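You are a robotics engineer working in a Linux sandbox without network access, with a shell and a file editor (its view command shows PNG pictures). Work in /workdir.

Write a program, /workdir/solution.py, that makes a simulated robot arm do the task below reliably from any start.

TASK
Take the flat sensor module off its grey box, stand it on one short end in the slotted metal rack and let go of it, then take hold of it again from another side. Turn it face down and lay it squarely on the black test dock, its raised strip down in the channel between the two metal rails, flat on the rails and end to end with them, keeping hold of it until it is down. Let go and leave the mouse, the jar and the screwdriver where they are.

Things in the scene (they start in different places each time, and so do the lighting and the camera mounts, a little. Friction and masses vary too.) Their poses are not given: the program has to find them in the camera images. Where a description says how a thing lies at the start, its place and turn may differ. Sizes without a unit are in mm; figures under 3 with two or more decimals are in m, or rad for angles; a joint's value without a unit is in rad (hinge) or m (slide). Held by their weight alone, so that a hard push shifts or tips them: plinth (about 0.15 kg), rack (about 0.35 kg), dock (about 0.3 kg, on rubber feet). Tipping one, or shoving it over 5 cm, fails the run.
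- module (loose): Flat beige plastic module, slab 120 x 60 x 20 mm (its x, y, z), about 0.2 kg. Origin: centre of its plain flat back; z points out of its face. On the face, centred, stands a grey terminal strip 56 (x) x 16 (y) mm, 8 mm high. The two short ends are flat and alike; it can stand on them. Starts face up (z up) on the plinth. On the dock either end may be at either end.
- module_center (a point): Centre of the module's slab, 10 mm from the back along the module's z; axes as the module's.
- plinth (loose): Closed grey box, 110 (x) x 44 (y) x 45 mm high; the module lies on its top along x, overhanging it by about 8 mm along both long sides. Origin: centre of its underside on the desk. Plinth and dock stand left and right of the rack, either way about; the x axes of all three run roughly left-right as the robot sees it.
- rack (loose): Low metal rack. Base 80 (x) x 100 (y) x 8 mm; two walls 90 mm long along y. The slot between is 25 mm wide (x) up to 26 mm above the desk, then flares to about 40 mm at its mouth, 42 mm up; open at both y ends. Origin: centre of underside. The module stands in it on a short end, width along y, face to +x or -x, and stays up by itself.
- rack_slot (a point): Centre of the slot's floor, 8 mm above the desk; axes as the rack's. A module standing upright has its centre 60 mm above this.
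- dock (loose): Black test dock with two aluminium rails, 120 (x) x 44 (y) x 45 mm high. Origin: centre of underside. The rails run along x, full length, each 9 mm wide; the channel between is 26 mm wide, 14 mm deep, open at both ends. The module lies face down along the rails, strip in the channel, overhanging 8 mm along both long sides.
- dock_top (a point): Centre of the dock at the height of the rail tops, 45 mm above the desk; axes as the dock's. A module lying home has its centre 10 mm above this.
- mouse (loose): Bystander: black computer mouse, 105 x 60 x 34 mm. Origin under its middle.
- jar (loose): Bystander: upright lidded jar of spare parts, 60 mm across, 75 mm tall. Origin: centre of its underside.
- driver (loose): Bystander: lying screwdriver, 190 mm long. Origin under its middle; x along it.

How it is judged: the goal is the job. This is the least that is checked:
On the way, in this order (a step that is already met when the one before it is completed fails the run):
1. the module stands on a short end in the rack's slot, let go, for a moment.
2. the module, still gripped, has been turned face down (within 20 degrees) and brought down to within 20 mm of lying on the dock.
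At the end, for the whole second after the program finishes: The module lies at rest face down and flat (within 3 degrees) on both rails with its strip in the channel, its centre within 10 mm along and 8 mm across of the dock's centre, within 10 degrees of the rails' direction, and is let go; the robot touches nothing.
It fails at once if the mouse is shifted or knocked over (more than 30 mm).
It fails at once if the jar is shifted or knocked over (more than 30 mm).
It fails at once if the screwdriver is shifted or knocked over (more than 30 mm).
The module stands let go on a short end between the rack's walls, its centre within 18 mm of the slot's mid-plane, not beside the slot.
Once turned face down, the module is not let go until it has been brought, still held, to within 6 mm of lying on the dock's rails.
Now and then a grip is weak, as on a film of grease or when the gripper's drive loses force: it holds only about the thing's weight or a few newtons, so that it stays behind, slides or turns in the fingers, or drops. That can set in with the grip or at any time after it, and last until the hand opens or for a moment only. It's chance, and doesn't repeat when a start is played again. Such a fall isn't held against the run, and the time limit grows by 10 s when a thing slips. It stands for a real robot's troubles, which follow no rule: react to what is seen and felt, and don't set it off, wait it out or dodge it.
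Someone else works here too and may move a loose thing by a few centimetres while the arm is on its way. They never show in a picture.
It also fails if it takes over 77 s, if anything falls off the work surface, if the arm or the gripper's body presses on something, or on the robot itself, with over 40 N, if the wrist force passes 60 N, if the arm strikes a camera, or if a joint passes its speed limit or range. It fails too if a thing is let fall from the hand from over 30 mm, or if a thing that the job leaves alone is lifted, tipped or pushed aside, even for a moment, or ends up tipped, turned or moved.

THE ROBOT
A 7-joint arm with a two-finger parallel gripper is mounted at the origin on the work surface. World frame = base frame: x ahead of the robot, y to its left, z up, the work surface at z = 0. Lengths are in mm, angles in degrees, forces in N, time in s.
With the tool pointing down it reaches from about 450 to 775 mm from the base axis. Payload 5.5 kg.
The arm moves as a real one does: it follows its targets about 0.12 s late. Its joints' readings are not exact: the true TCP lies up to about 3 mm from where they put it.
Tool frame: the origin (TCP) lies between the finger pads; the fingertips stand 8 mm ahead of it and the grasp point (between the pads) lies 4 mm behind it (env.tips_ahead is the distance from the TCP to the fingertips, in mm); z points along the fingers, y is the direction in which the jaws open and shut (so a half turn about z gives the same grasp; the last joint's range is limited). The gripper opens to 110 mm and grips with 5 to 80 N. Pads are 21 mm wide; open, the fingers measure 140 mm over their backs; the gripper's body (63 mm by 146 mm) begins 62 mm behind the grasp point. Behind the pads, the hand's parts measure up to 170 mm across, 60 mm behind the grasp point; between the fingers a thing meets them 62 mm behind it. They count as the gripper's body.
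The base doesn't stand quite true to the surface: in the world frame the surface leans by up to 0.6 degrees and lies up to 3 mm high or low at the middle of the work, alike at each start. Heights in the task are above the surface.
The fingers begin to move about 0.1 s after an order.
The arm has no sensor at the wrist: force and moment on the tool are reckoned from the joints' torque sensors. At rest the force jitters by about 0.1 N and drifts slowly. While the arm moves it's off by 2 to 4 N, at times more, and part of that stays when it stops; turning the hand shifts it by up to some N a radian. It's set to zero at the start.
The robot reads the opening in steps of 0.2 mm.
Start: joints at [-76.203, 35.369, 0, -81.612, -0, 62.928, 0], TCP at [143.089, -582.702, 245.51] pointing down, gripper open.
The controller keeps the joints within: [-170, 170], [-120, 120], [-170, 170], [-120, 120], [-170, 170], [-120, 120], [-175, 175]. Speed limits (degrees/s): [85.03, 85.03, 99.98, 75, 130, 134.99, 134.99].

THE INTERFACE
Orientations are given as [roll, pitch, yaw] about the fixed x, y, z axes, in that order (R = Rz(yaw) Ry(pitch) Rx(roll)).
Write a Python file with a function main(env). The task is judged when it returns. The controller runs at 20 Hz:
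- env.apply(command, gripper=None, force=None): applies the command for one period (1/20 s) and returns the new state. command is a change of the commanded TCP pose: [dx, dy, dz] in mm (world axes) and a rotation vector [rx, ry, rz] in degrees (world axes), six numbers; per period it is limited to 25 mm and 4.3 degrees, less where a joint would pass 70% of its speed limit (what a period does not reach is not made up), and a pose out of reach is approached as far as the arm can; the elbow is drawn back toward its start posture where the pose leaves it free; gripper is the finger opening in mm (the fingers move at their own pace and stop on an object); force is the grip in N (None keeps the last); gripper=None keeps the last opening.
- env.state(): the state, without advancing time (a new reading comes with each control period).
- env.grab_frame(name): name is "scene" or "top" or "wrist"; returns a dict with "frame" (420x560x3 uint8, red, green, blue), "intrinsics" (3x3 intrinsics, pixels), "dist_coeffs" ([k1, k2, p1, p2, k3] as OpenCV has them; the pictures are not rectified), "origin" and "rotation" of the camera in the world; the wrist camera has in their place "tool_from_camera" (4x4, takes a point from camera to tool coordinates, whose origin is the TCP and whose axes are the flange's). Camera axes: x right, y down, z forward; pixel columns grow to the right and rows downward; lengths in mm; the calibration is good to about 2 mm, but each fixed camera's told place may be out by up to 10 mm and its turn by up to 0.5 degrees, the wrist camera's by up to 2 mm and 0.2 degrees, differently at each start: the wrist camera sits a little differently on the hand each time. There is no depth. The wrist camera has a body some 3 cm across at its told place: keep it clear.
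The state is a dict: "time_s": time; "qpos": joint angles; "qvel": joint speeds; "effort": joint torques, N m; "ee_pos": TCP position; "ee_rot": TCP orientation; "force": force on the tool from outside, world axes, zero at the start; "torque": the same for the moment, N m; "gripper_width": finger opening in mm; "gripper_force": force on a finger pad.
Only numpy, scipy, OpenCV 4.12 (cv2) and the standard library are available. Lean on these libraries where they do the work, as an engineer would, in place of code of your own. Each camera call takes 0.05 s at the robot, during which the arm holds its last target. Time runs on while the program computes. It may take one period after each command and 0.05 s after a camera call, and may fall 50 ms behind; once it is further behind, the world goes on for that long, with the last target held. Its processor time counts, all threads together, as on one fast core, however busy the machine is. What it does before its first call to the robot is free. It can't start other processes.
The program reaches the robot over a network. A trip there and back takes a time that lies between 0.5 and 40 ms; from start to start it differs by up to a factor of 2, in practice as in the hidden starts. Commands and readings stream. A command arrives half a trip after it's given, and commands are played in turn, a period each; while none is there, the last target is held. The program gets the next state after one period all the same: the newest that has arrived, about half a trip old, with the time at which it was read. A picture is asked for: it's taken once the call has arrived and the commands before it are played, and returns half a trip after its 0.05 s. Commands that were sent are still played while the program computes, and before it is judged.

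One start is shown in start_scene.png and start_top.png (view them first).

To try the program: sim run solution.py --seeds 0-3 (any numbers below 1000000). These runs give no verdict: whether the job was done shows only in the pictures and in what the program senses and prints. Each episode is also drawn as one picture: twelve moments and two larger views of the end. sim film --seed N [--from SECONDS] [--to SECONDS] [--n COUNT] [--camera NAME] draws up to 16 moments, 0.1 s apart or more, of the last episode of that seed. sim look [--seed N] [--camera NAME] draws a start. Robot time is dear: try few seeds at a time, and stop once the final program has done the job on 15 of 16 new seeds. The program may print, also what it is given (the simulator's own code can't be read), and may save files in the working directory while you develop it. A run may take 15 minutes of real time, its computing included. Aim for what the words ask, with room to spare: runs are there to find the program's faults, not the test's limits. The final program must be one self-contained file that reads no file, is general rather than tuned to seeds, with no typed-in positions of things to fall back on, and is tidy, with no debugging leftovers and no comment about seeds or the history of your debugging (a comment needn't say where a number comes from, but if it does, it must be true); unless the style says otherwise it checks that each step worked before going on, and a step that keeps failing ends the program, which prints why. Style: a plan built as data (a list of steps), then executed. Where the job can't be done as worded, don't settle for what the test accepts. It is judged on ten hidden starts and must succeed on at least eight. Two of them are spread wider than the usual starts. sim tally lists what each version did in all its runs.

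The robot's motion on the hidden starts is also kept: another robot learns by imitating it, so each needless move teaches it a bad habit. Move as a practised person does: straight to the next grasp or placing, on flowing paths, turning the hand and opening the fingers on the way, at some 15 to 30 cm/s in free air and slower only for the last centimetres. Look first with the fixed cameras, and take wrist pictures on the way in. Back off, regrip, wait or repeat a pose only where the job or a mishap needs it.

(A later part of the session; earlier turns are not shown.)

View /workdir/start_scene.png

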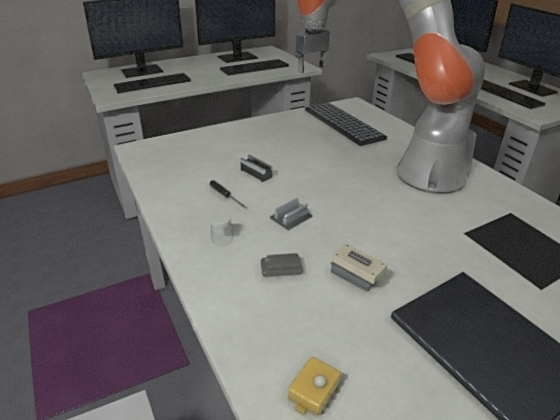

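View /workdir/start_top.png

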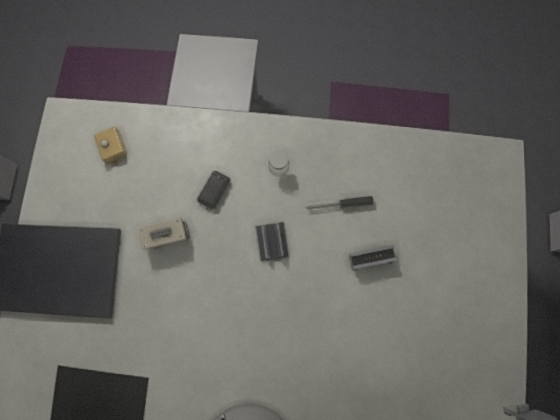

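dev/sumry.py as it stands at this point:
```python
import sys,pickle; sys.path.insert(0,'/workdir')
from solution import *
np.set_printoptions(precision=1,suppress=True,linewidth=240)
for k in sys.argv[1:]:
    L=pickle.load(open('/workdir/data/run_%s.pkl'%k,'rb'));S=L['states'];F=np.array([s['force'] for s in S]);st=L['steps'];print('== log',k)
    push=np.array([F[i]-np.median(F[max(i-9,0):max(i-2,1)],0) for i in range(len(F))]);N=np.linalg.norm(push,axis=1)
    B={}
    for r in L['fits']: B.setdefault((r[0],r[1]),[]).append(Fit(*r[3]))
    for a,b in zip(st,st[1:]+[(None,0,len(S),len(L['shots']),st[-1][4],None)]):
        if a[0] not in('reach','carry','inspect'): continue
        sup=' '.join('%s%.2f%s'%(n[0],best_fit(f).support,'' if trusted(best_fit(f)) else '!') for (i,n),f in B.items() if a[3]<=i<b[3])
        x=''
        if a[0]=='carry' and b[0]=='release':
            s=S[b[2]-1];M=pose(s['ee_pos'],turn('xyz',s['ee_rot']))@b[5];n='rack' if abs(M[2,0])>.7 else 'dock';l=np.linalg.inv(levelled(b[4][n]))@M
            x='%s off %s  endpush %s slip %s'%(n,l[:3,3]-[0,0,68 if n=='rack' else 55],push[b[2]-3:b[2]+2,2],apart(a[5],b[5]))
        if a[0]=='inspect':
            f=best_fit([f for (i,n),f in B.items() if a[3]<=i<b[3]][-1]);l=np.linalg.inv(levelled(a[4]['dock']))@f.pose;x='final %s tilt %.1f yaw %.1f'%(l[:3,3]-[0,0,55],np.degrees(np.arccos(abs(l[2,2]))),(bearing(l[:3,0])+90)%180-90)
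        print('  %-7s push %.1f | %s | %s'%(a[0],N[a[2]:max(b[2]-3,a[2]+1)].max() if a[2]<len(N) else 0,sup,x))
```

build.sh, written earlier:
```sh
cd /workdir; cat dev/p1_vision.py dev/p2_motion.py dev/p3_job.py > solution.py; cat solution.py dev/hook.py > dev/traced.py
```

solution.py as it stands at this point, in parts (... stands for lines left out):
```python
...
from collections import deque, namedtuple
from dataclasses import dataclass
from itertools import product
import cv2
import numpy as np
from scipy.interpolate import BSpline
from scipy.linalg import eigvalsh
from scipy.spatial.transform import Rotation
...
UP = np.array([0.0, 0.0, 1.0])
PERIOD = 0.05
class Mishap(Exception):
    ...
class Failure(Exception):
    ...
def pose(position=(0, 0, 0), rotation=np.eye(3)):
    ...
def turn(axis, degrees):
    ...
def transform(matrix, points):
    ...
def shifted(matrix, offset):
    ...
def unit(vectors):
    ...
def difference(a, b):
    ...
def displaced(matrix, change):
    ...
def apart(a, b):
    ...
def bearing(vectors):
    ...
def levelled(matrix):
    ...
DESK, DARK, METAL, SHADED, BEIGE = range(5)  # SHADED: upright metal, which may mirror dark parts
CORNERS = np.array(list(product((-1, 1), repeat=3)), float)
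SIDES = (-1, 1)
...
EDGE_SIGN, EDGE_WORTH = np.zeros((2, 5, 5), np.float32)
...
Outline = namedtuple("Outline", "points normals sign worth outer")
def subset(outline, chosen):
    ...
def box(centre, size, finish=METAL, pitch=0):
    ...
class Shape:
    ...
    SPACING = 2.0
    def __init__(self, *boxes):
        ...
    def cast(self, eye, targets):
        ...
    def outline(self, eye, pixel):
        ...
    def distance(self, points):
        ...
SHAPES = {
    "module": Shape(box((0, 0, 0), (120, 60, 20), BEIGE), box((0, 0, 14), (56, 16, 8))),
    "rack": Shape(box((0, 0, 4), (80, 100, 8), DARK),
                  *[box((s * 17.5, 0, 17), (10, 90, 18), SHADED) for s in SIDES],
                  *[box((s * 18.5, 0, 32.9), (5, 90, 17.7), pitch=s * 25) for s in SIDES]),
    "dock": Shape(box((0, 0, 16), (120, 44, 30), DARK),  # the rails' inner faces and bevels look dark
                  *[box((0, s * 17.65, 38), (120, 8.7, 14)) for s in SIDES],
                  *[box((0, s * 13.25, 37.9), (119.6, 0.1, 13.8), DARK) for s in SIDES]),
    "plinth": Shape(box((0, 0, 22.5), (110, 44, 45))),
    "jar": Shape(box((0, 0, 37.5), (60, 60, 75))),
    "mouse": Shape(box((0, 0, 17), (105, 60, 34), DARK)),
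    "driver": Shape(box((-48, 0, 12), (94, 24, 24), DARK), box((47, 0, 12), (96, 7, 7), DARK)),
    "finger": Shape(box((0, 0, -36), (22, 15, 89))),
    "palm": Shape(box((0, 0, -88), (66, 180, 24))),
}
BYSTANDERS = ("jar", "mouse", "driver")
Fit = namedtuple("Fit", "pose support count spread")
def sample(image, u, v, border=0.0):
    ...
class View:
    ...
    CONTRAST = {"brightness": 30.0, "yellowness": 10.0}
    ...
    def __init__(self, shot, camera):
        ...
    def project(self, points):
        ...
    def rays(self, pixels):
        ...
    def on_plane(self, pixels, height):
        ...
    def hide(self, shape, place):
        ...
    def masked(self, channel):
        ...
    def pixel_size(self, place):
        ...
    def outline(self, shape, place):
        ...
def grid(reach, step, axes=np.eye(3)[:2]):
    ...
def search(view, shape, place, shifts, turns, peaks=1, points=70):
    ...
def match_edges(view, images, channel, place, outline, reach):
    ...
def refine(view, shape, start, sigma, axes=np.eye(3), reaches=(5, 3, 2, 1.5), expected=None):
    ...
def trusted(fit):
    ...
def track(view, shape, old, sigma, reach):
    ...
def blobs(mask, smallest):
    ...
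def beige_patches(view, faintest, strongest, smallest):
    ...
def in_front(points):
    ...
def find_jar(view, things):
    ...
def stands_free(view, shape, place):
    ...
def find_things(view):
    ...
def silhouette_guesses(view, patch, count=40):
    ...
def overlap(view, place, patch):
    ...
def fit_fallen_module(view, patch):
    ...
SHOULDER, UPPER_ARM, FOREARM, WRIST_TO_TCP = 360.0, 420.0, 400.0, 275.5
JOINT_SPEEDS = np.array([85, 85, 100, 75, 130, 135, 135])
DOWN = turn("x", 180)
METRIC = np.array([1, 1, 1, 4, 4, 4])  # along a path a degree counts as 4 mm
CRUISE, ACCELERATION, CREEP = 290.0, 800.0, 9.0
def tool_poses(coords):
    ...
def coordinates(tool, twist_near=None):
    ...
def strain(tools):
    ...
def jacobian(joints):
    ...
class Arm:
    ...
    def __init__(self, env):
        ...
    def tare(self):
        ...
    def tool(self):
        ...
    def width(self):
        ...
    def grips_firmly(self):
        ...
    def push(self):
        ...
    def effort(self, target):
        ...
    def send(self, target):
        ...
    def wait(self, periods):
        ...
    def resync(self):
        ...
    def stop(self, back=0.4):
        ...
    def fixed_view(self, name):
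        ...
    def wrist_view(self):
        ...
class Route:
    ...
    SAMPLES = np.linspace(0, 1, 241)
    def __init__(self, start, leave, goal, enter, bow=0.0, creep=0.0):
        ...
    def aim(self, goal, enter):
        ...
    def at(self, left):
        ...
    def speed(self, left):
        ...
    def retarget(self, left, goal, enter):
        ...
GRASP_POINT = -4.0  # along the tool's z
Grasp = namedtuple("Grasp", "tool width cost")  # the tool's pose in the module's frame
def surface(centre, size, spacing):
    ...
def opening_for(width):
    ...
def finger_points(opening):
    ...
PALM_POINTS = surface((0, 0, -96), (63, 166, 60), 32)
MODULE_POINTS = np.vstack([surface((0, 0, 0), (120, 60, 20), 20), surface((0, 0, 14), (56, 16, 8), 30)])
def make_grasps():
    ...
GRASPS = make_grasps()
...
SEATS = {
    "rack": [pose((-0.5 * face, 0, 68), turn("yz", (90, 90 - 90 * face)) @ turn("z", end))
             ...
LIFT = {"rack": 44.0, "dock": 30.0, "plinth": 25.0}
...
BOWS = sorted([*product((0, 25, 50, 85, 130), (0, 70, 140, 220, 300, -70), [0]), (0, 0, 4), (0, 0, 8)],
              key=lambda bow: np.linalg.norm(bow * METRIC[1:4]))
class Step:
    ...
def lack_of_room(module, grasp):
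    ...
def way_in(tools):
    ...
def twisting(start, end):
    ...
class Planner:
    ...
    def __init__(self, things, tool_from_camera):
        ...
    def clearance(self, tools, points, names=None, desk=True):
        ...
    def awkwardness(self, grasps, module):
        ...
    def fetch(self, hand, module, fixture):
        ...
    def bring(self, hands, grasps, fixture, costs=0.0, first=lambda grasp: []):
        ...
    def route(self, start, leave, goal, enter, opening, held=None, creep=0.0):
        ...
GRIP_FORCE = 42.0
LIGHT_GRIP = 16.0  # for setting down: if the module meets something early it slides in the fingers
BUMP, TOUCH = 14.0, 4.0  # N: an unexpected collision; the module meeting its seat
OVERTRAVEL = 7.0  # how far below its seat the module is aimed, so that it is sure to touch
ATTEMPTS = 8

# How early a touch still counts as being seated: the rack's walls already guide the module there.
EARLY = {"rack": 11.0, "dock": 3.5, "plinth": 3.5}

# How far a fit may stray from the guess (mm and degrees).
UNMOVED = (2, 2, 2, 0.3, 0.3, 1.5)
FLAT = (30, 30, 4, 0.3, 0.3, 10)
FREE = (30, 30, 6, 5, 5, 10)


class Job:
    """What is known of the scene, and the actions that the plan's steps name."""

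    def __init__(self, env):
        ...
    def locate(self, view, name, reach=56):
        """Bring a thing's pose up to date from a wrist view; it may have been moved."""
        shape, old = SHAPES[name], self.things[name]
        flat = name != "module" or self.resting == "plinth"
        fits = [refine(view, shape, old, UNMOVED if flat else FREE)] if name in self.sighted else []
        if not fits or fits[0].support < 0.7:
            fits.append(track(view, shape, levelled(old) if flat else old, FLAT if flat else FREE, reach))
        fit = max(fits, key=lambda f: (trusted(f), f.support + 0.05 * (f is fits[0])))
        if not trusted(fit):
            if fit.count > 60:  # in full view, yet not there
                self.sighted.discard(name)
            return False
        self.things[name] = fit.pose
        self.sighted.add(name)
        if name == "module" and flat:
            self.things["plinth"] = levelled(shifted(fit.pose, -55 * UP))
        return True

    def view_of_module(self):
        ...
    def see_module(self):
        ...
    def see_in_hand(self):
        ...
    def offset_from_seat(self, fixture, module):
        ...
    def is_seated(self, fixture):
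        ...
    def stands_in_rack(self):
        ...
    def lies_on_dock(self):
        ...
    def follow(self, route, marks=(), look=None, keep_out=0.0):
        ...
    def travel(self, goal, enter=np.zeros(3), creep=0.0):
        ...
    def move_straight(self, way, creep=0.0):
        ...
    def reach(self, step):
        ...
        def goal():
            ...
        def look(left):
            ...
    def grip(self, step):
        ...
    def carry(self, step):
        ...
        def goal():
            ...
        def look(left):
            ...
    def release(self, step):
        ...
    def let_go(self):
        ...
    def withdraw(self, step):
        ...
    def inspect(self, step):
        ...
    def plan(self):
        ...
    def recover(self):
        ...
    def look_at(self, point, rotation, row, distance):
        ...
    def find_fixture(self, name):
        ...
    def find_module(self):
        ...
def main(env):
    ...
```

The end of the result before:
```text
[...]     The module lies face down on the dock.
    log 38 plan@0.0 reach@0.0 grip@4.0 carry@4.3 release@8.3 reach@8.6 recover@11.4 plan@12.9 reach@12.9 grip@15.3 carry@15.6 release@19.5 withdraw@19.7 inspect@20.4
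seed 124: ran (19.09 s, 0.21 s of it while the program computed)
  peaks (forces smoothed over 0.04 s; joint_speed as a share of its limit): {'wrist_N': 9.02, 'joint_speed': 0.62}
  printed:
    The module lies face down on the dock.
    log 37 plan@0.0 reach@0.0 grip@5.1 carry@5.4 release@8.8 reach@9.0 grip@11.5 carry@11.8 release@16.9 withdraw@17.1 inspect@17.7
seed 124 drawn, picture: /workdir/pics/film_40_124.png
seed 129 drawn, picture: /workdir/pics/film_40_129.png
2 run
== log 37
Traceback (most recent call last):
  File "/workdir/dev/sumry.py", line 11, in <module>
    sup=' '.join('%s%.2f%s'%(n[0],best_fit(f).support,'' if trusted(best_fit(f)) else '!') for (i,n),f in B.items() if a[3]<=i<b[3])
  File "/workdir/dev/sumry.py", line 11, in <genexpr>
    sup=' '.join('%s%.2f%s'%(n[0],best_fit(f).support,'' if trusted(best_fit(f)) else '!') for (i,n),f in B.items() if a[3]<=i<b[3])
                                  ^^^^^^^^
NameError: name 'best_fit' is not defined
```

```bash
cd /workdir && for f in dev/sumry.py dev/show.py; do sed -i '0,/^np.set_print/s//best_fit=lambda fits:max(fits, key=lambda fit: (trusted(fit), (fit.support - 0.25) * np.sqrt(fit.count)))\nnp.set_print/' $f; done; python3 dev/sumry.py 37 38; python3 dev/show.py 38 f 6; python3 dev/show.py 38 s 7.9 11.5 | awk 'NR%3==0'
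```

View /workdir/dev/m.png

```text
== log 37
  reach   push 2.9 | m0.90 m0.87 m0.91 | 
  carry   push 4.9 | m0.98 m0.89 r0.87 m0.83 r0.82 m0.85 r0.60 | rack off [-0.6 -0.1  0.4]  endpush [ 0.1  8.3 13.5  3.8  0.7] slip [1.2 0.8]
  reach   push 4.1 | m0.86 | 
  carry   push 6.4 | m0.69 m0.85 d0.85 m0.67 d0.84 m0.68 d0.81 | dock off [ 0.1 -0.1  0.6]  endpush [ 3.6  4.5 11.8  3.5  0.5] slip [0.9 0.4]
  inspect push 0.0 | m0.89 | final [ 1.  -0.5 -0.5] tilt 0.4 yaw -0.0
== log 38
  reach   push 3.1 | m0.89 m0.93 m0.97 | 
  carry   push 3.3 | m0.88 m0.99 r0.87 m0.98 r0.71 m1.00 r0.75 | rack off [0.8 0.1 0.3]  endpush [ 3.7 15.1 19.9  6.1  0.7] slip [2.2 0.3]
  reach   push 4.2 | m0.75! | 
  reach   push 5.6 | m0.62 m0.84 m0.85 | 
  carry   push 6.8 | m0.65 m0.95 d0.87 m0.90 d0.85 m0.84 d0.82 | dock off [ 0.1 -0.  -1.2]  endpush [ 3.9  4.7  4.4 -0.1  0.3] slip [0.8 0.4]
  inspect push 0.0 | m1.00 | final [ 0.5 -0.2 -0.6] tilt 0.5 yaw 0.2
2 2.78 reach module (4) [ 538.1 -142.1   53.9] up [-0. -0. 90.] yaw -140.0 sup 0.89 n 65 spr 1.8 hand [64.6 53.7 77.3] 62.6
3 3.09 reach module (1) [ 537.4 -141.2   53.4] up [-0.  -0.  89.9] yaw -139.6 sup 0.93 n 107 spr 0.9 hand [40.1 15.9 65.4] 60.7
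4 3.34 reach module (1) [ 537.2 -141.4   52.9] up [-0.1 -0.1 89.9] yaw -139.7 sup 0.97 n 102 spr 0.7 hand [27.5  1.1 41. ] 60.1
5 4.59 carry module (1) [ 538.3 -139.8   70.2] up [-0.5 -0.2 89.5] yaw -139.4 sup 0.88 n 99 spr 0.6 hand [ 13.1   1.8 -12.1] 60.4
6 6.49 carry module (1) [443.2  36.5 138.4] up [72.6 -8.7 15. ] yaw 171.4 sup 0.99 n 99 spr 0.6 hand [ 13.    2.  -12.3] 60.1
6 6.49 carry rack (4) [432.6  77.5  -2.5] up [-0.  0. 90.] yaw 164.2 sup 0.87 n 115 spr 0.8
7 6.85 carry module (1) [432.   68.8 129.5] up [86.6 -2.   2.7] yaw 165.4 sup 0.98 n 99 spr 0.6 hand [ 13.    1.9 -12.5] 60.1
7 6.85 carry rack (1) [432.3  76.1  -1.8] up [ 0.1  0.  89.9] yaw 164.2 sup 0.71 n 146 spr 0.4
8 7.05 carry module (1) [431.3  76.4 112.7] up [89.8 -0.2  0. ] yaw 164.4 sup 1.00 n 99 spr 0.6 hand [ 13.    1.9 -12.5] 59.9
8 7.05 carry rack (1) [432.1  75.1  -0.8] up [ 0.1  0.  89.9] yaw 164.1 sup 0.75 n 103 spr 0.5
9 11.40 reach module (4) [430.3  78.   63.7] up [88.4  1.5 -0.5] yaw 163.8 sup 0.75 n 68 spr 2.4 hand [13.  -0.2 26.8] 38.3
10 12.90 recover rack (4) [433.6  76.9  -4.2] up [ 0.2 -0.  89.8] yaw 163.9 sup 0.52 n 233 spr 1.4
10 12.90 recover dock (4) [609.5 352.   -0. ] up [ 0.  0. 90.] yaw 174.6 sup 0.00 n 0 spr inf
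10 12.90 recover module (56) [432.7  78.9  65.3] up [-88.7  -0.1  -1.3] yaw -15.7 sup 0.91 n 70 spr 1.5 hand [-20.1 -23.4 138.8] 1.5
11 14.07 reach module (4) [432.8  77.9  64. ] up [-89.4   0.6  -0.1] yaw -16.4 sup 0.62 n 64 spr 1.6 hand [ 29.   -5.3 108.4] 32.6
12 14.38 reach module (1) [431.8  76.   63.6] up [-88.7   0.6   1.1] yaw -15.6 sup 0.84 n 54 spr 1.2 hand [33.5  0.4 79.2] 45.7
13 14.68 reach module (1) [431.8  75.7  62.8] up [-88.8   0.9   0.7] yaw -15.8 sup 0.85 n 66 spr 0.8 hand [22.4  1.4 46. ] 49.5
14 15.88 carry module (1) [431.6  75.5  76.1] up [-88.8   0.8   1. ] yaw -15.8 sup 0.65 n 80 spr 0.7 hand [-0.6  1.9 -4.3] 49.8
15 17.68 carry module (1) [580.3 307.6 113. ] up [-14.5  -2.4 -75.3] yaw -6.9 sup 0.95 n 80 spr 0.5 hand [-0.5  2.2 -3.8] 50.0
15 17.68 carry dock (4) [622.3 353.3  -2.5] up [-0.1 -0.  89.9] yaw 174.2 sup 0.87 n 78 spr 1.7
16 18.03 carry module (1) [610.6 343.6  98.8] up [ -3.1  -0.6 -86.9] yaw -6.0 sup 0.90 n 79 spr 0.5 hand [-0.7  2.2 -3.9] 49.9
16 18.03 carry dock (1) [621.8 352.3  -1.2] up [-0.1 -0.2 89.8] yaw 173.9 sup 0.85 n 144 spr 0.7
17 18.28 carry module (1) [620.3 352.1  82.5] up [ -0.2  -0.  -89.8] yaw -6.0 sup 0.84 n 80 spr 0.5 hand [-0.7  2.2 -4.1] 49.9
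17 18.28 carry dock (1) [621.7 352.1  -0.9] up [-0.2 -0.2 89.7] yaw 174.0 sup 0.82 n 148 spr 0.7
18 20.38 inspect module (1) [621.9 352.5  53.5] up [ -0.5   0.1 -89.5] yaw -5.8 sup 1.00 n 95 spr 0.6 hand [-0.5  1.9 64.4] 49.3
8.00 [431.5  80.2  52.6] cmd [-0.  -0.  -9.1 -0.   0.  -0. ] F [-0.   2.8 -2.1] w 60.0 gf 18.1 42
8.15 [431.5  80.2  51.1] cmd [-0. -0. -9. -0.  0. -0.] F [-0.6  2.9 -2.2] w 60.0 gf 18.1 42
8.30 [431.5  80.4  50.1] cmd [-0. -0. -9. -0.  0. -0.] F [ 0.1  1.  13. ] w 60.0 gf 18.1 42
8.45 [431.4  80.5  50.3] cmd [0. 0. 0. 0. 0. 0.] F [-0.9  3.4 -1.3] w 60.0 gf 18.1 91.774
8.60 [431.5  80.3  50.5] cmd [ -9.3 -33.4  20.   -0.   -0.   -0. ] F [-0.8  3.9 -1.4] w 88.8 gf 0.0 92
8.75 [429.9  75.   53.9] cmd [-11.6 -41.7  25.   -0.1   0.    0. ] F [-0.8  3.3 -1.2] w 92.0 gf 0.0 92
8.90 [427.9  67.4  58.3] cmd [ -4.5 -16.2  27.2 -30.9  12.5   2.2] F [ 0.5  1.9 -2.3] w 92.0 gf 0.0 92
9.05 [426.9  64.6  62.2] cmd [  0.4   1.5  25.2 -46.   18.8   3.3] F [ 0.4  1.8 -1.3] w 92.0 gf 0.0 92
9.20 [426.6  64.6  65.8] cmd [  2.4   8.4  21.5 -46.7  19.2   3.4] F [ 1.1  2.  -1.8] w 92.0 gf 0.0 92
9.35 [426.9  65.7  68.9] cmd [  2.8   9.9  16.7 -39.8  16.5   3. ] F [ 0.5  2.8 -1.2] w 92.0 gf 0.0 92
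9.50 [427.3  67.2  71.6] cmd [  2.5   9.1  13.7 -33.6  13.5   2.4] F [ 0.7  0.5 -1.2] w 92.0 gf 0.0 92
9.65 [427.8  68.6  73.9] cmd [  2.3   8.4  12.6 -30.7  11.6   2. ] F [ 0.   0.9 -1.2] w 92.0 gf 0.0 92
9.80 [428.3  69.9  76. ] cmd [  2.3   8.1  12.2 -29.5  10.4   1.8] F [-0.9  0.6 -0.8] w 92.0 gf 0.0 92
9.95 [428.7  71.1  77.9] cmd [  2.3   8.1  12.2 -29.4   9.6   1.6] F [-1.5  0.8 -0.6] w 92.0 gf 0.0 92
10.10 [429.   72.3  79.8] cmd [  2.3   8.3  12.6 -30.1   9.    1.6] F [ 0.4 -0.2 -1. ] w 92.0 gf 0.0 92
10.25 [429.4  73.6  81.7] cmd [  2.5   8.8  13.3 -31.6   8.6   1.6] F [-1.1  0.3 -1.4] w 92.0 gf 0.0 92
10.40 [429.7  74.9  83.7] cmd [  2.7   9.5  14.4 -33.9   8.2   1.6] F [-1.4 -0.5  1. ] w 92.0 gf 0.0 92
10.55 [430.1  76.4  85.8] cmd [  2.9  10.5  15.9 -37.1   7.7   1.8] F [-1.1 -1.  -0. ] w 92.0 gf 0.0 92
10.70 [430.5  77.9  88.2] cmd [  3.3  11.8  17.8 -41.5   7.    2.1] F [-1.3  0.5 -0.4] w 92.0 gf 0.0 92
10.85 [431.   79.6  90.8] cmd [  3.8  13.5  20.2 -47.2   6.    2.6] F [-1.9  0.   0.1] w 92.0 gf 0.0 92
11.00 [431.5  81.6  93.7] cmd [  3.7  13.2  15.8 -56.2   7.2   3.1] F [-0.9 -0.4  0.6] w 92.0 gf 0.0 92
11.15 [432.1  83.4  95.7] cmd [  1.4   5.   -2.7 -43.6   5.7   2.3] F [-0.5 -0.2  0.4] w 92.0 gf 0.0 92
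11.30 [432.4  84.3  95.5] cmd [ -2.   -6.8 -31.  -29.4   3.9   1.6] F [-0.9  1.   2.2] w 92.0 gf 0.0 92
11.50 [432.   82.8  89.1] cmd [0. 0. 0. 0. 0. 0.] F [1.1 0.  1.8] w 92.0 gf 0.0 92
```

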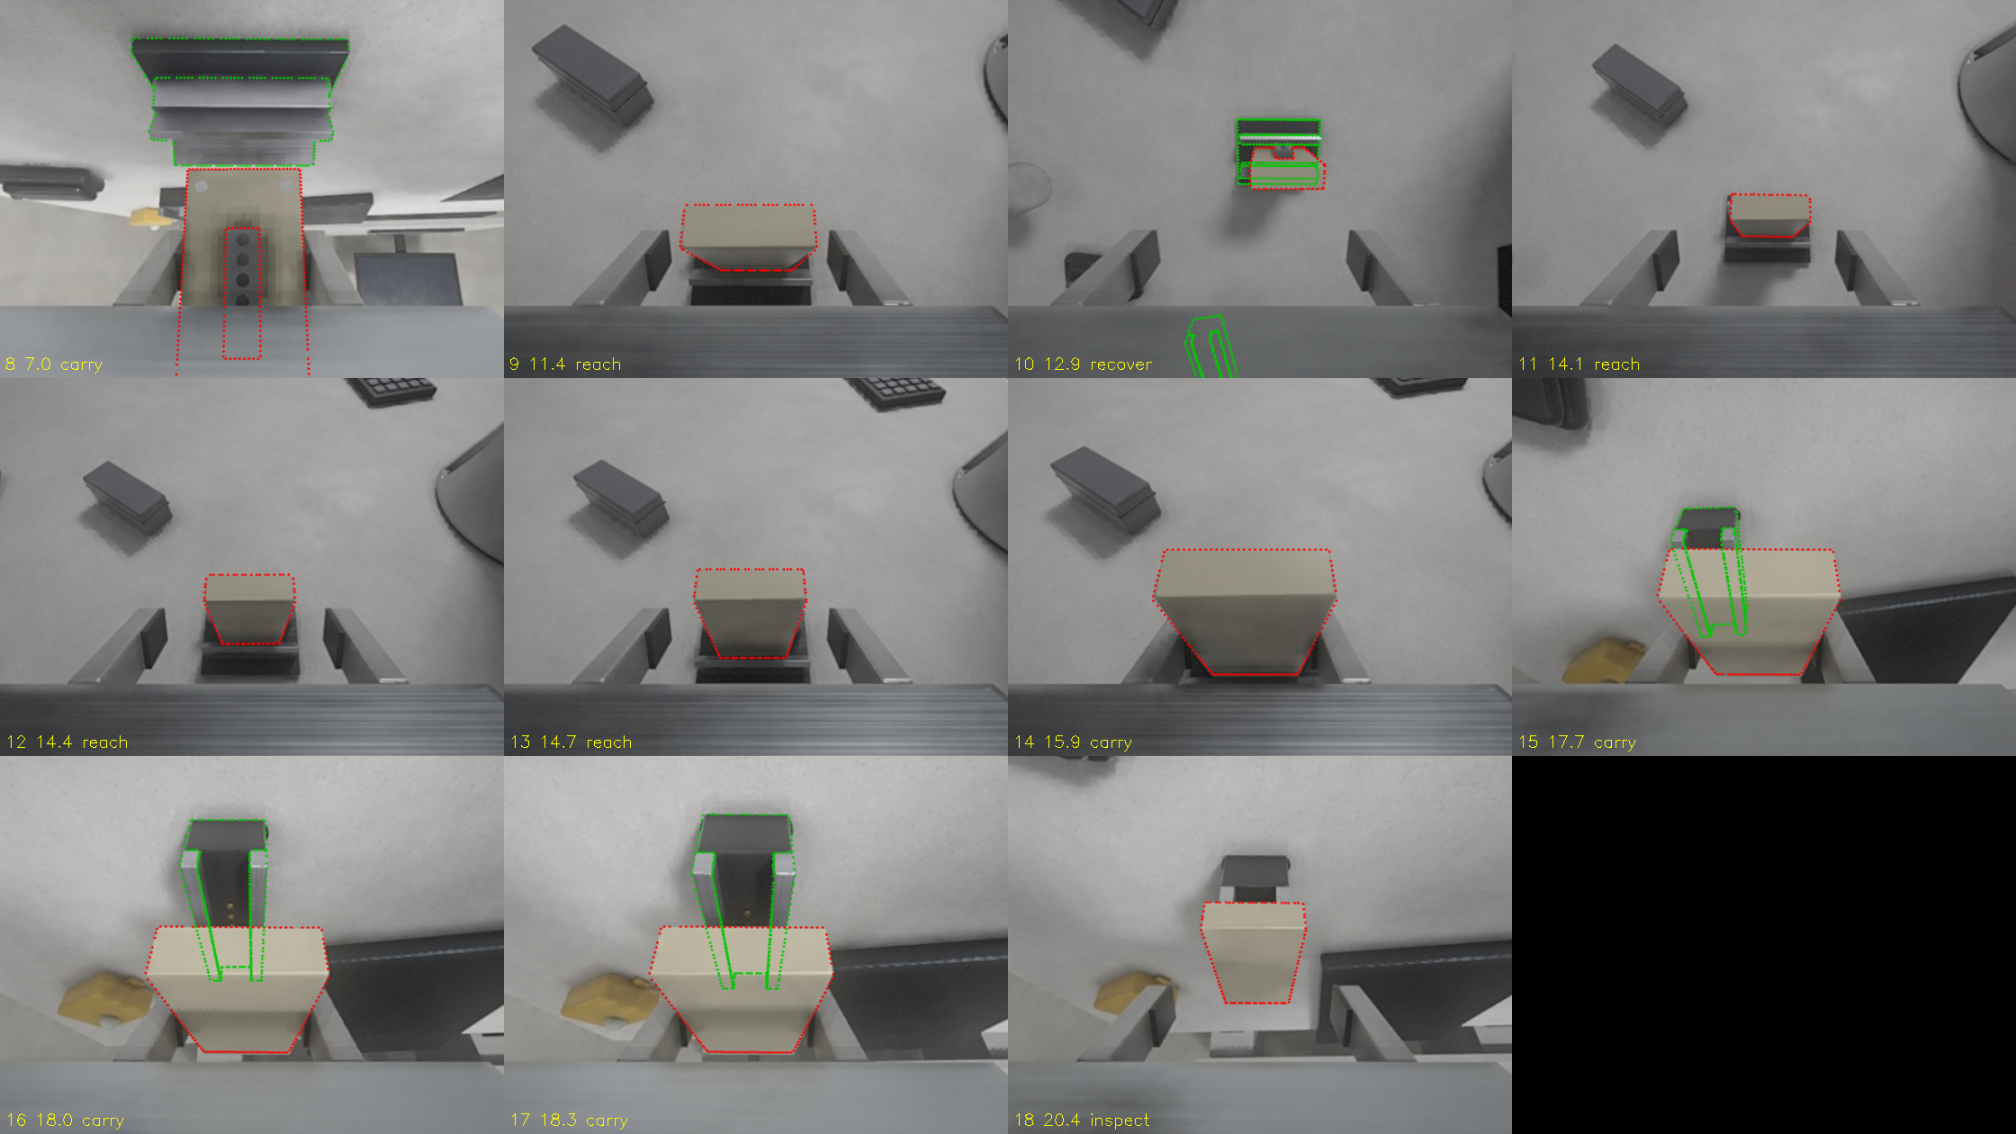

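```bash
cd /workdir && cat > dev/t6.py <<'E'
import sys,pickle; sys.path.insert(0,'.')
from solution import *
np.set_printoptions(precision=1,suppress=True,linewidth=200)
for k in list(range(5,12))+list(range(30,39)):
    L=pickle.load(open('data/run_%s.pkl'%k,'rb'))
    st=[s for s in L['steps'] if s[0]=='reach']
    if len(st)<2: continue
    st=st[1];i=st[3];n,f,s=L['shots'][i];T=st[4]
    if n!='wrist': continue
    class E:
        state=lambda _:s; grab_frame=lambda _,n:f
    a=Arm(E());v,tool=a.wrist_view();v.blockers+=[(SHAPES[n],T[n]) for n in('rack','dock')]
    o=[]
    for sg in ((30,30,6,5,5,10),(30,30,2,3,3,10),(30,30,1.5,2,2,10)):
        F=track(v,SHAPES['module'],T['module'],sg,56);o+=['| %.2f n%d s%.1f'%F[1:],difference(F.pose,T['module'])]
    print(k,*o)
E
python3 dev/t6.py
```

```text
5 | 0.94 n73 s0.6 [-0.1 -1.3 -1.5 -0.5  0.2 -0.5] | 0.94 n73 s0.6 [-0.1 -1.3 -1.6 -0.6  0.  -0.6] | 0.81 n73 s0.6 [-0.1 -1.3 -1.2 -0.3  0.2 -0.5]
6 | 0.92 n76 s0.4 [-0.1  2.3 -0.5 -0.3 -0.1 -0.4] | 0.92 n76 s0.5 [-0.1  2.3 -0.5 -0.3 -0.1 -0.3] | 0.92 n76 s0.5 [-0.1  2.4 -0.5 -0.3 -0.1 -0.3]
7 | 0.92 n71 s0.5 [-0.1  0.3 -3.4 -0.1 -0.1 -0.8] | 0.89 n73 s0.5 [-0.1  0.3 -3.2 -0.  -0.1 -0.9] | 0.86 n73 s0.5 [-0.1  0.3 -3.1  0.  -0.1 -0.9]
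8 | 0.99 n73 s0.5 [-0.7  0.9 -3.1 -0.3 -0.6 -0.5] | 0.99 n73 s0.5 [-0.7  0.9 -2.8 -0.4 -0.5 -0.6] | 0.99 n73 s0.5 [-0.7  0.9 -2.9 -0.3 -0.5 -0.6]
9 | 0.90 n67 s0.6 [ 0.6  3.2 -2.3 -0.5 -0.6  0. ] | 0.90 n67 s0.6 [ 0.6  3.2 -2.3 -0.5 -0.6  0.1] | 0.91 n67 s0.6 [ 0.6  3.2 -2.2 -0.6 -0.6  0. ]
10 | 0.99 n138 s0.6 [ 0.5 -0.3 -2.8 -2.6  0.2 -0.3] | 1.00 n136 s0.6 [ 0.4 -0.1 -2.3 -2.3  0.3 -0.2] | 1.00 n136 s0.6 [ 0.4 -0.  -2.  -1.9  0.3 -0.2]
11 | 0.89 n70 s0.5 [-0.6  0.2 -2.7 -1.  -0.4 -0.4] | 0.88 n73 s0.5 [-0.5  0.3 -2.7 -0.9 -0.5 -0.5] | 0.87 n73 s0.5 [-0.6  0.2 -2.7 -1.  -0.3 -0.5]
30 | 0.92 n73 s0.5 [ 0.  -0.7 -2.7 -0.5 -0.6  0.1] | 0.90 n73 s0.5 [ 0.  -0.7 -2.5 -0.6 -0.6  0.1] | 0.90 n73 s0.5 [ 0.1 -0.7 -2.3 -0.8 -0.6  0.1]
31 | 0.94 n74 s0.7 [ 0.  -0.7 -2.5  0.1 -0.7 -0.3] | 0.94 n74 s0.7 [ 0.2 -0.9 -2.  -0.5 -0.9 -0.1] | 0.92 n75 s0.7 [ 0.1 -0.7 -1.9 -0.4 -0.9 -0.2]
32 | 1.00 n70 s0.5 [-0.5  0.8 -5.1 -0.3 -0.4 -0. ] | 1.00 n71 s0.5 [-0.4  0.8 -5.  -0.4 -0.5  0. ] | 0.97 n70 s0.5 [-0.4  0.8 -5.  -0.4 -0.6 -0. ]
33 | 0.92 n72 s0.5 [ 0.4 -0.7 -4.4 -0.   0.1 -0.5] | 0.90 n73 s0.5 [ 0.4 -0.8 -4.2 -0.1  0.1 -0.5] | 0.89 n72 s0.5 [ 0.4 -0.9 -4.1 -0.   0.1 -0.5]
34 | 0.96 n62 s0.7 [-0.4  1.7 -1.6 -0.3 -0.6  0.1] | 0.96 n64 s0.7 [-0.4  1.6 -1.6 -0.3 -0.6  0.1] | 0.96 n62 s0.7 [-0.5  1.6 -1.5 -0.4 -0.4  0.1]
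35 | 0.82 n73 s0.5 [-0.6 -0.7 -4.  -0.5 -0.6 -0.1] | 0.81 n73 s0.6 [-0.6 -0.6 -3.6 -0.7 -0.5 -0.2] | 0.81 n73 s0.6 [-0.6 -0.5 -3.3 -0.7 -0.4 -0.2]
36 | 0.92 n68 s1.4 [ 3.   2.5 -2.   0.7 -0.8  0.3] | 0.92 n68 s1.3 [ 3.   2.3 -1.5  0.7 -0.8  0.3] | 0.91 n68 s1.1 [ 3.   2.4 -1.1  0.9 -0.8  0.2]
37 | 0.86 n68 s0.5 [-1.2  1.3 -3.  -0.1 -0.1 -1. ] | 0.88 n67 s0.5 [-1.2  1.2 -2.9 -0.2 -0.1 -0.9] | 0.86 n68 s0.5 [-1.2  1.2 -2.7 -0.1 -0.1 -1. ]
38 | 0.75 n68 s2.4 [-1.9  2.1 -3.8  0.8  1.3 -0.4] | 0.73 n70 s1.6 [-1.9  2.2 -3.4  0.7  1.3 -0.2] | 0.72 n65 s1.4 [-1.8  2.2 -3.4  0.6  1.1 -0.2]
```

```bash
cd /workdir && python3 - <<'E'
def edit(p,*pairs):
    s=open(p).read()
    for a,b in pairs:
        assert s.count(a)==1,(a,s.count(a)); s=s.replace(a,b)
    open(p,'w').write(s)
edit('dev/p3_job.py',
('FREE = (30','STANDING = (30, 30, 1.8, 3, 3, 10)\nFREE = (30'),
('''        fits = [refine(view, shape, old, UNMOVED if flat else FREE)] if name in self.sighted else []
''','''        sigma = FLAT if flat else STANDING if self.resting == "rack" else FREE
        fits = [refine(view, shape, old, UNMOVED if flat else sigma)] if name in self.sighted else []
'''),
("levelled(old) if flat else old, FLAT if flat else FREE, reach)","levelled(old) if flat else old, sigma, reach)"))
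E
sh dev/build.sh; sim run solution.py --seeds 1000-1003
```

```text
seed 1000: ran (16.77 s, 0.34 s of it while the program computed)
  peaks (forces smoothed over 0.04 s; joint_speed as a share of its limit): {'wrist_N': 10.79, 'joint_speed': 0.64}; upsets: ['rack was moved 30 mm at 2.5 s']
  printed:
    The module lies face down on the dock.
seed 1001: ran (18.82 s, 0.25 s of it while the program computed)
  peaks (forces smoothed over 0.04 s; joint_speed as a share of its limit): {'wrist_N': 5.9, 'joint_speed': 0.68}; upsets: ['rack was moved 31 mm at 5.9 s']
  printed:
    The module lies face down on the dock.
seed 1002: ran (18.86 s, 0.58 s of it while the program computed)
  peaks (forces smoothed over 0.04 s; joint_speed as a share of its limit): {'wrist_N': 15.19, 'joint_speed': 0.69}
  printed:
    The module lies face down on the dock.
seed 1003: ran (19.12 s, 0.73 s of it while the program computed)
  peaks (forces smoothed over 0.04 s; joint_speed as a share of its limit): {'wrist_N': 15.53, 'joint_speed': 0.67}; upsets: ['rack was moved 34 mm at 2.7 s']
  printed:
    The module lies face down on the dock.
seed 1000 drawn, picture: /workdir/pics/film_44_1000.png
seed 1001 drawn, picture: /workdir/pics/film_44_1001.png
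seed 1002 drawn, picture: /workdir/pics/film_44_1002.png
seed 1003 drawn, picture: /workdir/pics/film_44_1003.png
4 run
```

```bash
cd /workdir && sim run solution.py --seeds 1004-1009 | grep -v drawn
```

View /workdir/pics/film_44_1001.png

```text
seed 1004: ran (18.7 s, 0.27 s of it while the program computed)
  peaks (forces smoothed over 0.04 s; joint_speed as a share of its limit): {'wrist_N': 7.8, 'joint_speed': 0.61}; upsets: ['rack was moved 32 mm at 6.0 s']
  printed:
    The module lies face down on the dock.
seed 1005: ran (18.77 s, 0.58 s of it while the program computed)
  peaks (forces smoothed over 0.04 s; joint_speed as a share of its limit): {'wrist_N': 13.65, 'joint_speed': 0.67}
  printed:
    The module lies face down on the dock.
seed 1006: ran (16.31 s, 0.27 s of it while the program computed)
  peaks (forces smoothed over 0.04 s; joint_speed as a share of its limit): {'wrist_N': 15.12, 'joint_speed': 0.67}; upsets: ['rack was moved 27 mm at 2.8 s']
  printed:
    The module lies face down on the dock.
seed 1007: ran (18.52 s, 0.58 s of it while the program computed)
  peaks (forces smoothed over 0.04 s; joint_speed as a share of its limit): {'wrist_N': 11.44, 'joint_speed': 0.69}; upsets: ['rack was moved 19 mm at 2.4 s']
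  printed:
    The module lies face down on the dock.
seed 1008: ran (17.53 s, 0.25 s of it while the program computed)
  peaks (forces smoothed over 0.04 s; joint_speed as a share of its limit): {'wrist_N': 15.97, 'joint_speed': 0.62}; upsets: ['rack was moved 19 mm at 2.4 s']
  printed:
    The module lies face down on the dock.
seed 1009: ran (19.82 s, 0.53 s of it while the program computed)
  peaks (forces smoothed over 0.04 s; joint_speed as a share of its limit): {'wrist_N': 15.09, 'joint_speed': 0.65}; upsets: ['rack was moved 32 mm at 3.1 s']
  printed:
    The module lies face down on the dock.
6 run
```

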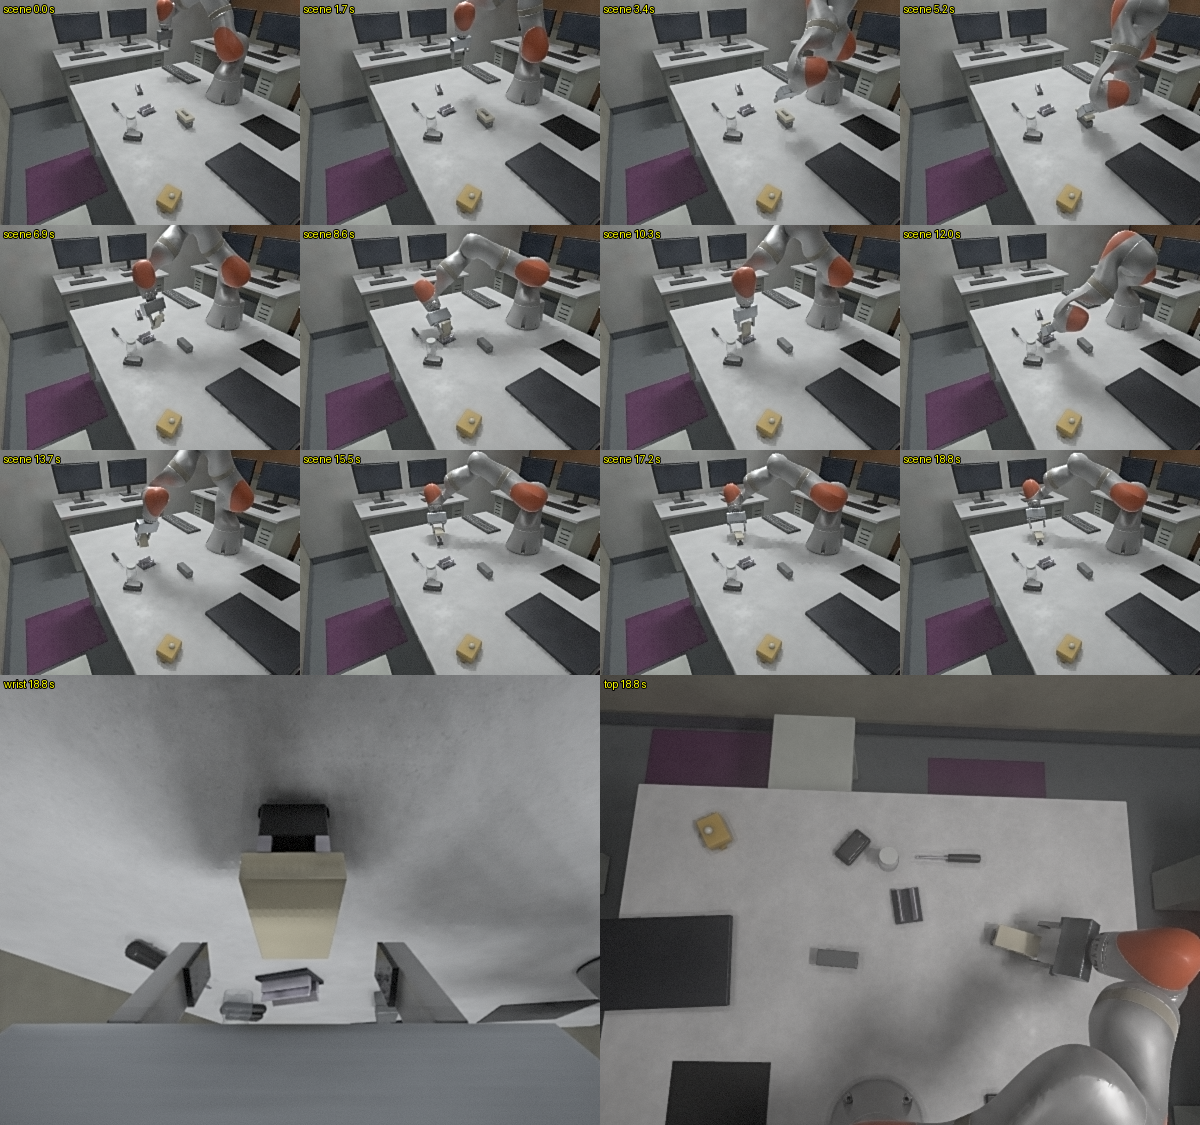

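```bash
cd /workdir && sim run solution.py --seeds 1010-1015 | grep -v drawn; python3 - <<'E'
import cv2,glob,numpy as np
ims=[]
for s in range(1000,1016):
    im=cv2.imread(glob.glob('/workdir/pics/film_*_%d.png'%s)[0])[675:1050,100:500].copy()
    cv2.putText(im,str(s),(5,20),0,.7,(0,255,255),2);ims.append(im)
cv2.imwrite('/workdir/dev/m.png',np.vstack([np.hstack(ims[i*4:i*4+4]) for i in range(4)]))
E
sim tally | tail -6
```

View /workdir/dev/m.png

```text
seed 1010: ran (19.84 s, 0.36 s of it while the program computed)
  peaks (forces smoothed over 0.04 s; joint_speed as a share of its limit): {'wrist_N': 11.36, 'joint_speed': 0.66}
  printed:
    6.5 s: the rack is not where it was expected
    The module lies face down on the dock.
seed 1011: ran (18.32 s, 0.23 s of it while the program computed)
  peaks (forces smoothed over 0.04 s; joint_speed as a share of its limit): {'wrist_N': 14.41, 'joint_speed': 0.67}; upsets: ['rack was moved 32 mm at 5.5 s']
  printed:
    The module lies face down on the dock.
seed 1012: ran (20.47 s, 0.34 s of it while the program computed)
  peaks (forces smoothed over 0.04 s; joint_speed as a share of its limit): {'wrist_N': 18.28, 'joint_speed': 0.68}
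  printed:
    The module lies face down on the dock.
seed 1013: ran (18.56 s, 0.32 s of it while the program computed)
  peaks (forces smoothed over 0.04 s; joint_speed as a share of its limit): {'wrist_N': 16.29, 'joint_speed': 0.67}; upsets: ['rack was moved 30 mm at 2.8 s']
  printed:
    The module lies face down on the dock.
seed 1014: ran (16.93 s, 0.25 s of it while the program computed)
  peaks (forces smoothed over 0.04 s; joint_speed as a share of its limit): {'wrist_N': 16.93, 'joint_speed': 0.66}
  printed:
    The module lies face down on the dock.
seed 1015: ran (18.77 s, 0.24 s of it while the program computed)
  peaks (forces smoothed over 0.04 s; joint_speed as a share of its limit): {'wrist_N': 11.04, 'joint_speed': 0.69}; upsets: ['rack was moved 29 mm at 3.5 s']
  printed:
    The module lies face down on the dock.
6 run
version 11, dev/inj_a.py: 2 runs, on seeds 12,18; peak wrist force 32 N, highest fall 32 mm, largest shift of a thing to be left alone 0 mm
version 12, dev/inj_r.py: 6 runs, on seeds 20-25; peak wrist force 27 N, highest fall 45 mm, largest shift of a thing to be left alone 0 mm
version 13, dev/traced.py: 4 runs, on seeds 26-29; peak wrist force 16 N, highest fall 0 mm, largest shift of a thing to be left alone 0 mm
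version 14, dev/traced.py: 3 runs, on seeds 55,84,129; peak wrist force 17 N, highest fall 0 mm, largest shift of a thing to be left alone 0 mm
version 15, dev/traced.py: 2 runs, on seeds 124,129; peak wrist force 16 N, highest fall 0 mm, largest shift of a thing to be left alone 0 mm
version 16, solution.py as it stands: 16 runs, on seeds 1000-1015; peak wrist force 18 N, highest fall 0 mm, largest shift of a thing to be left alone 0 mm
```

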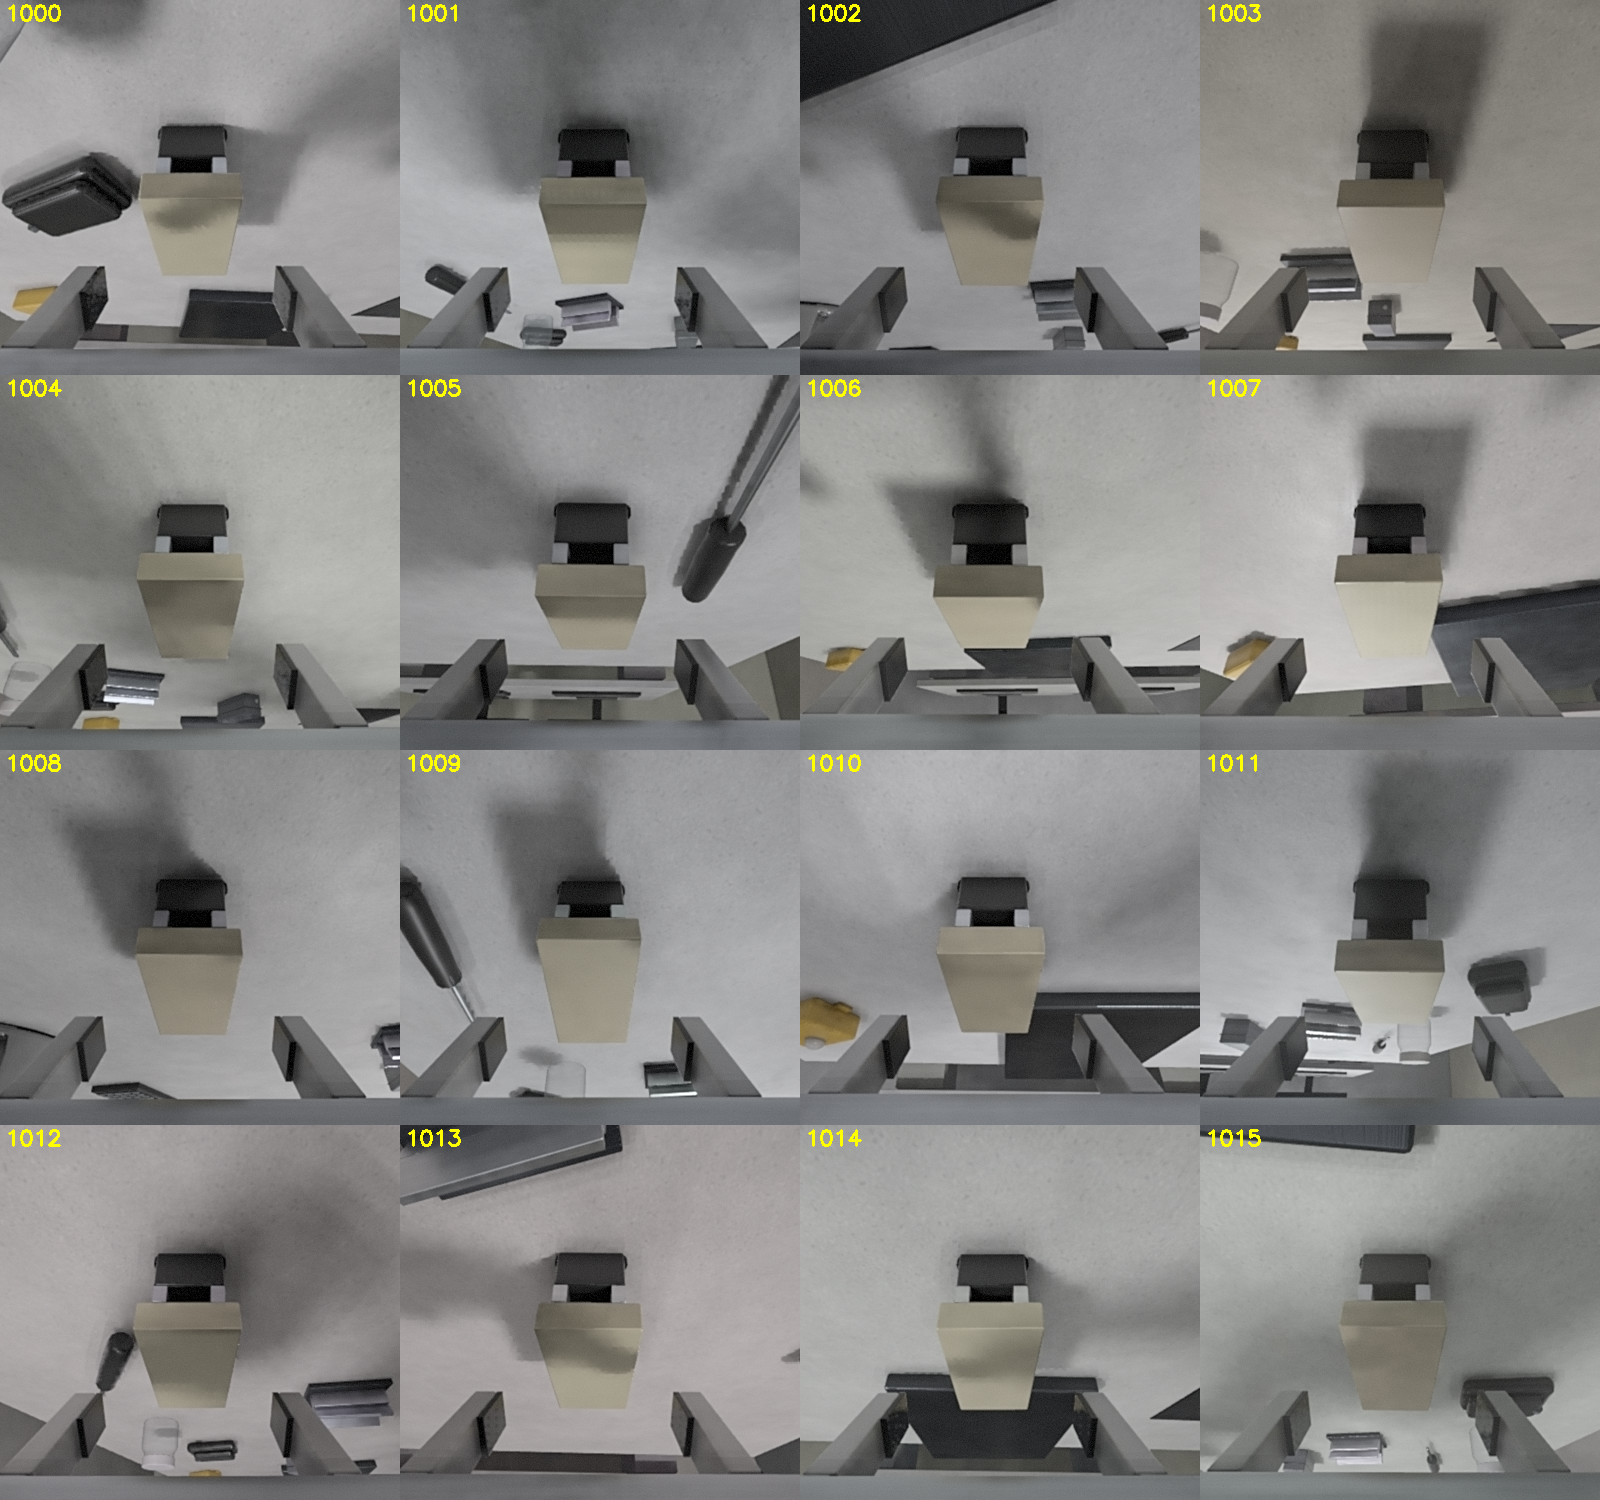

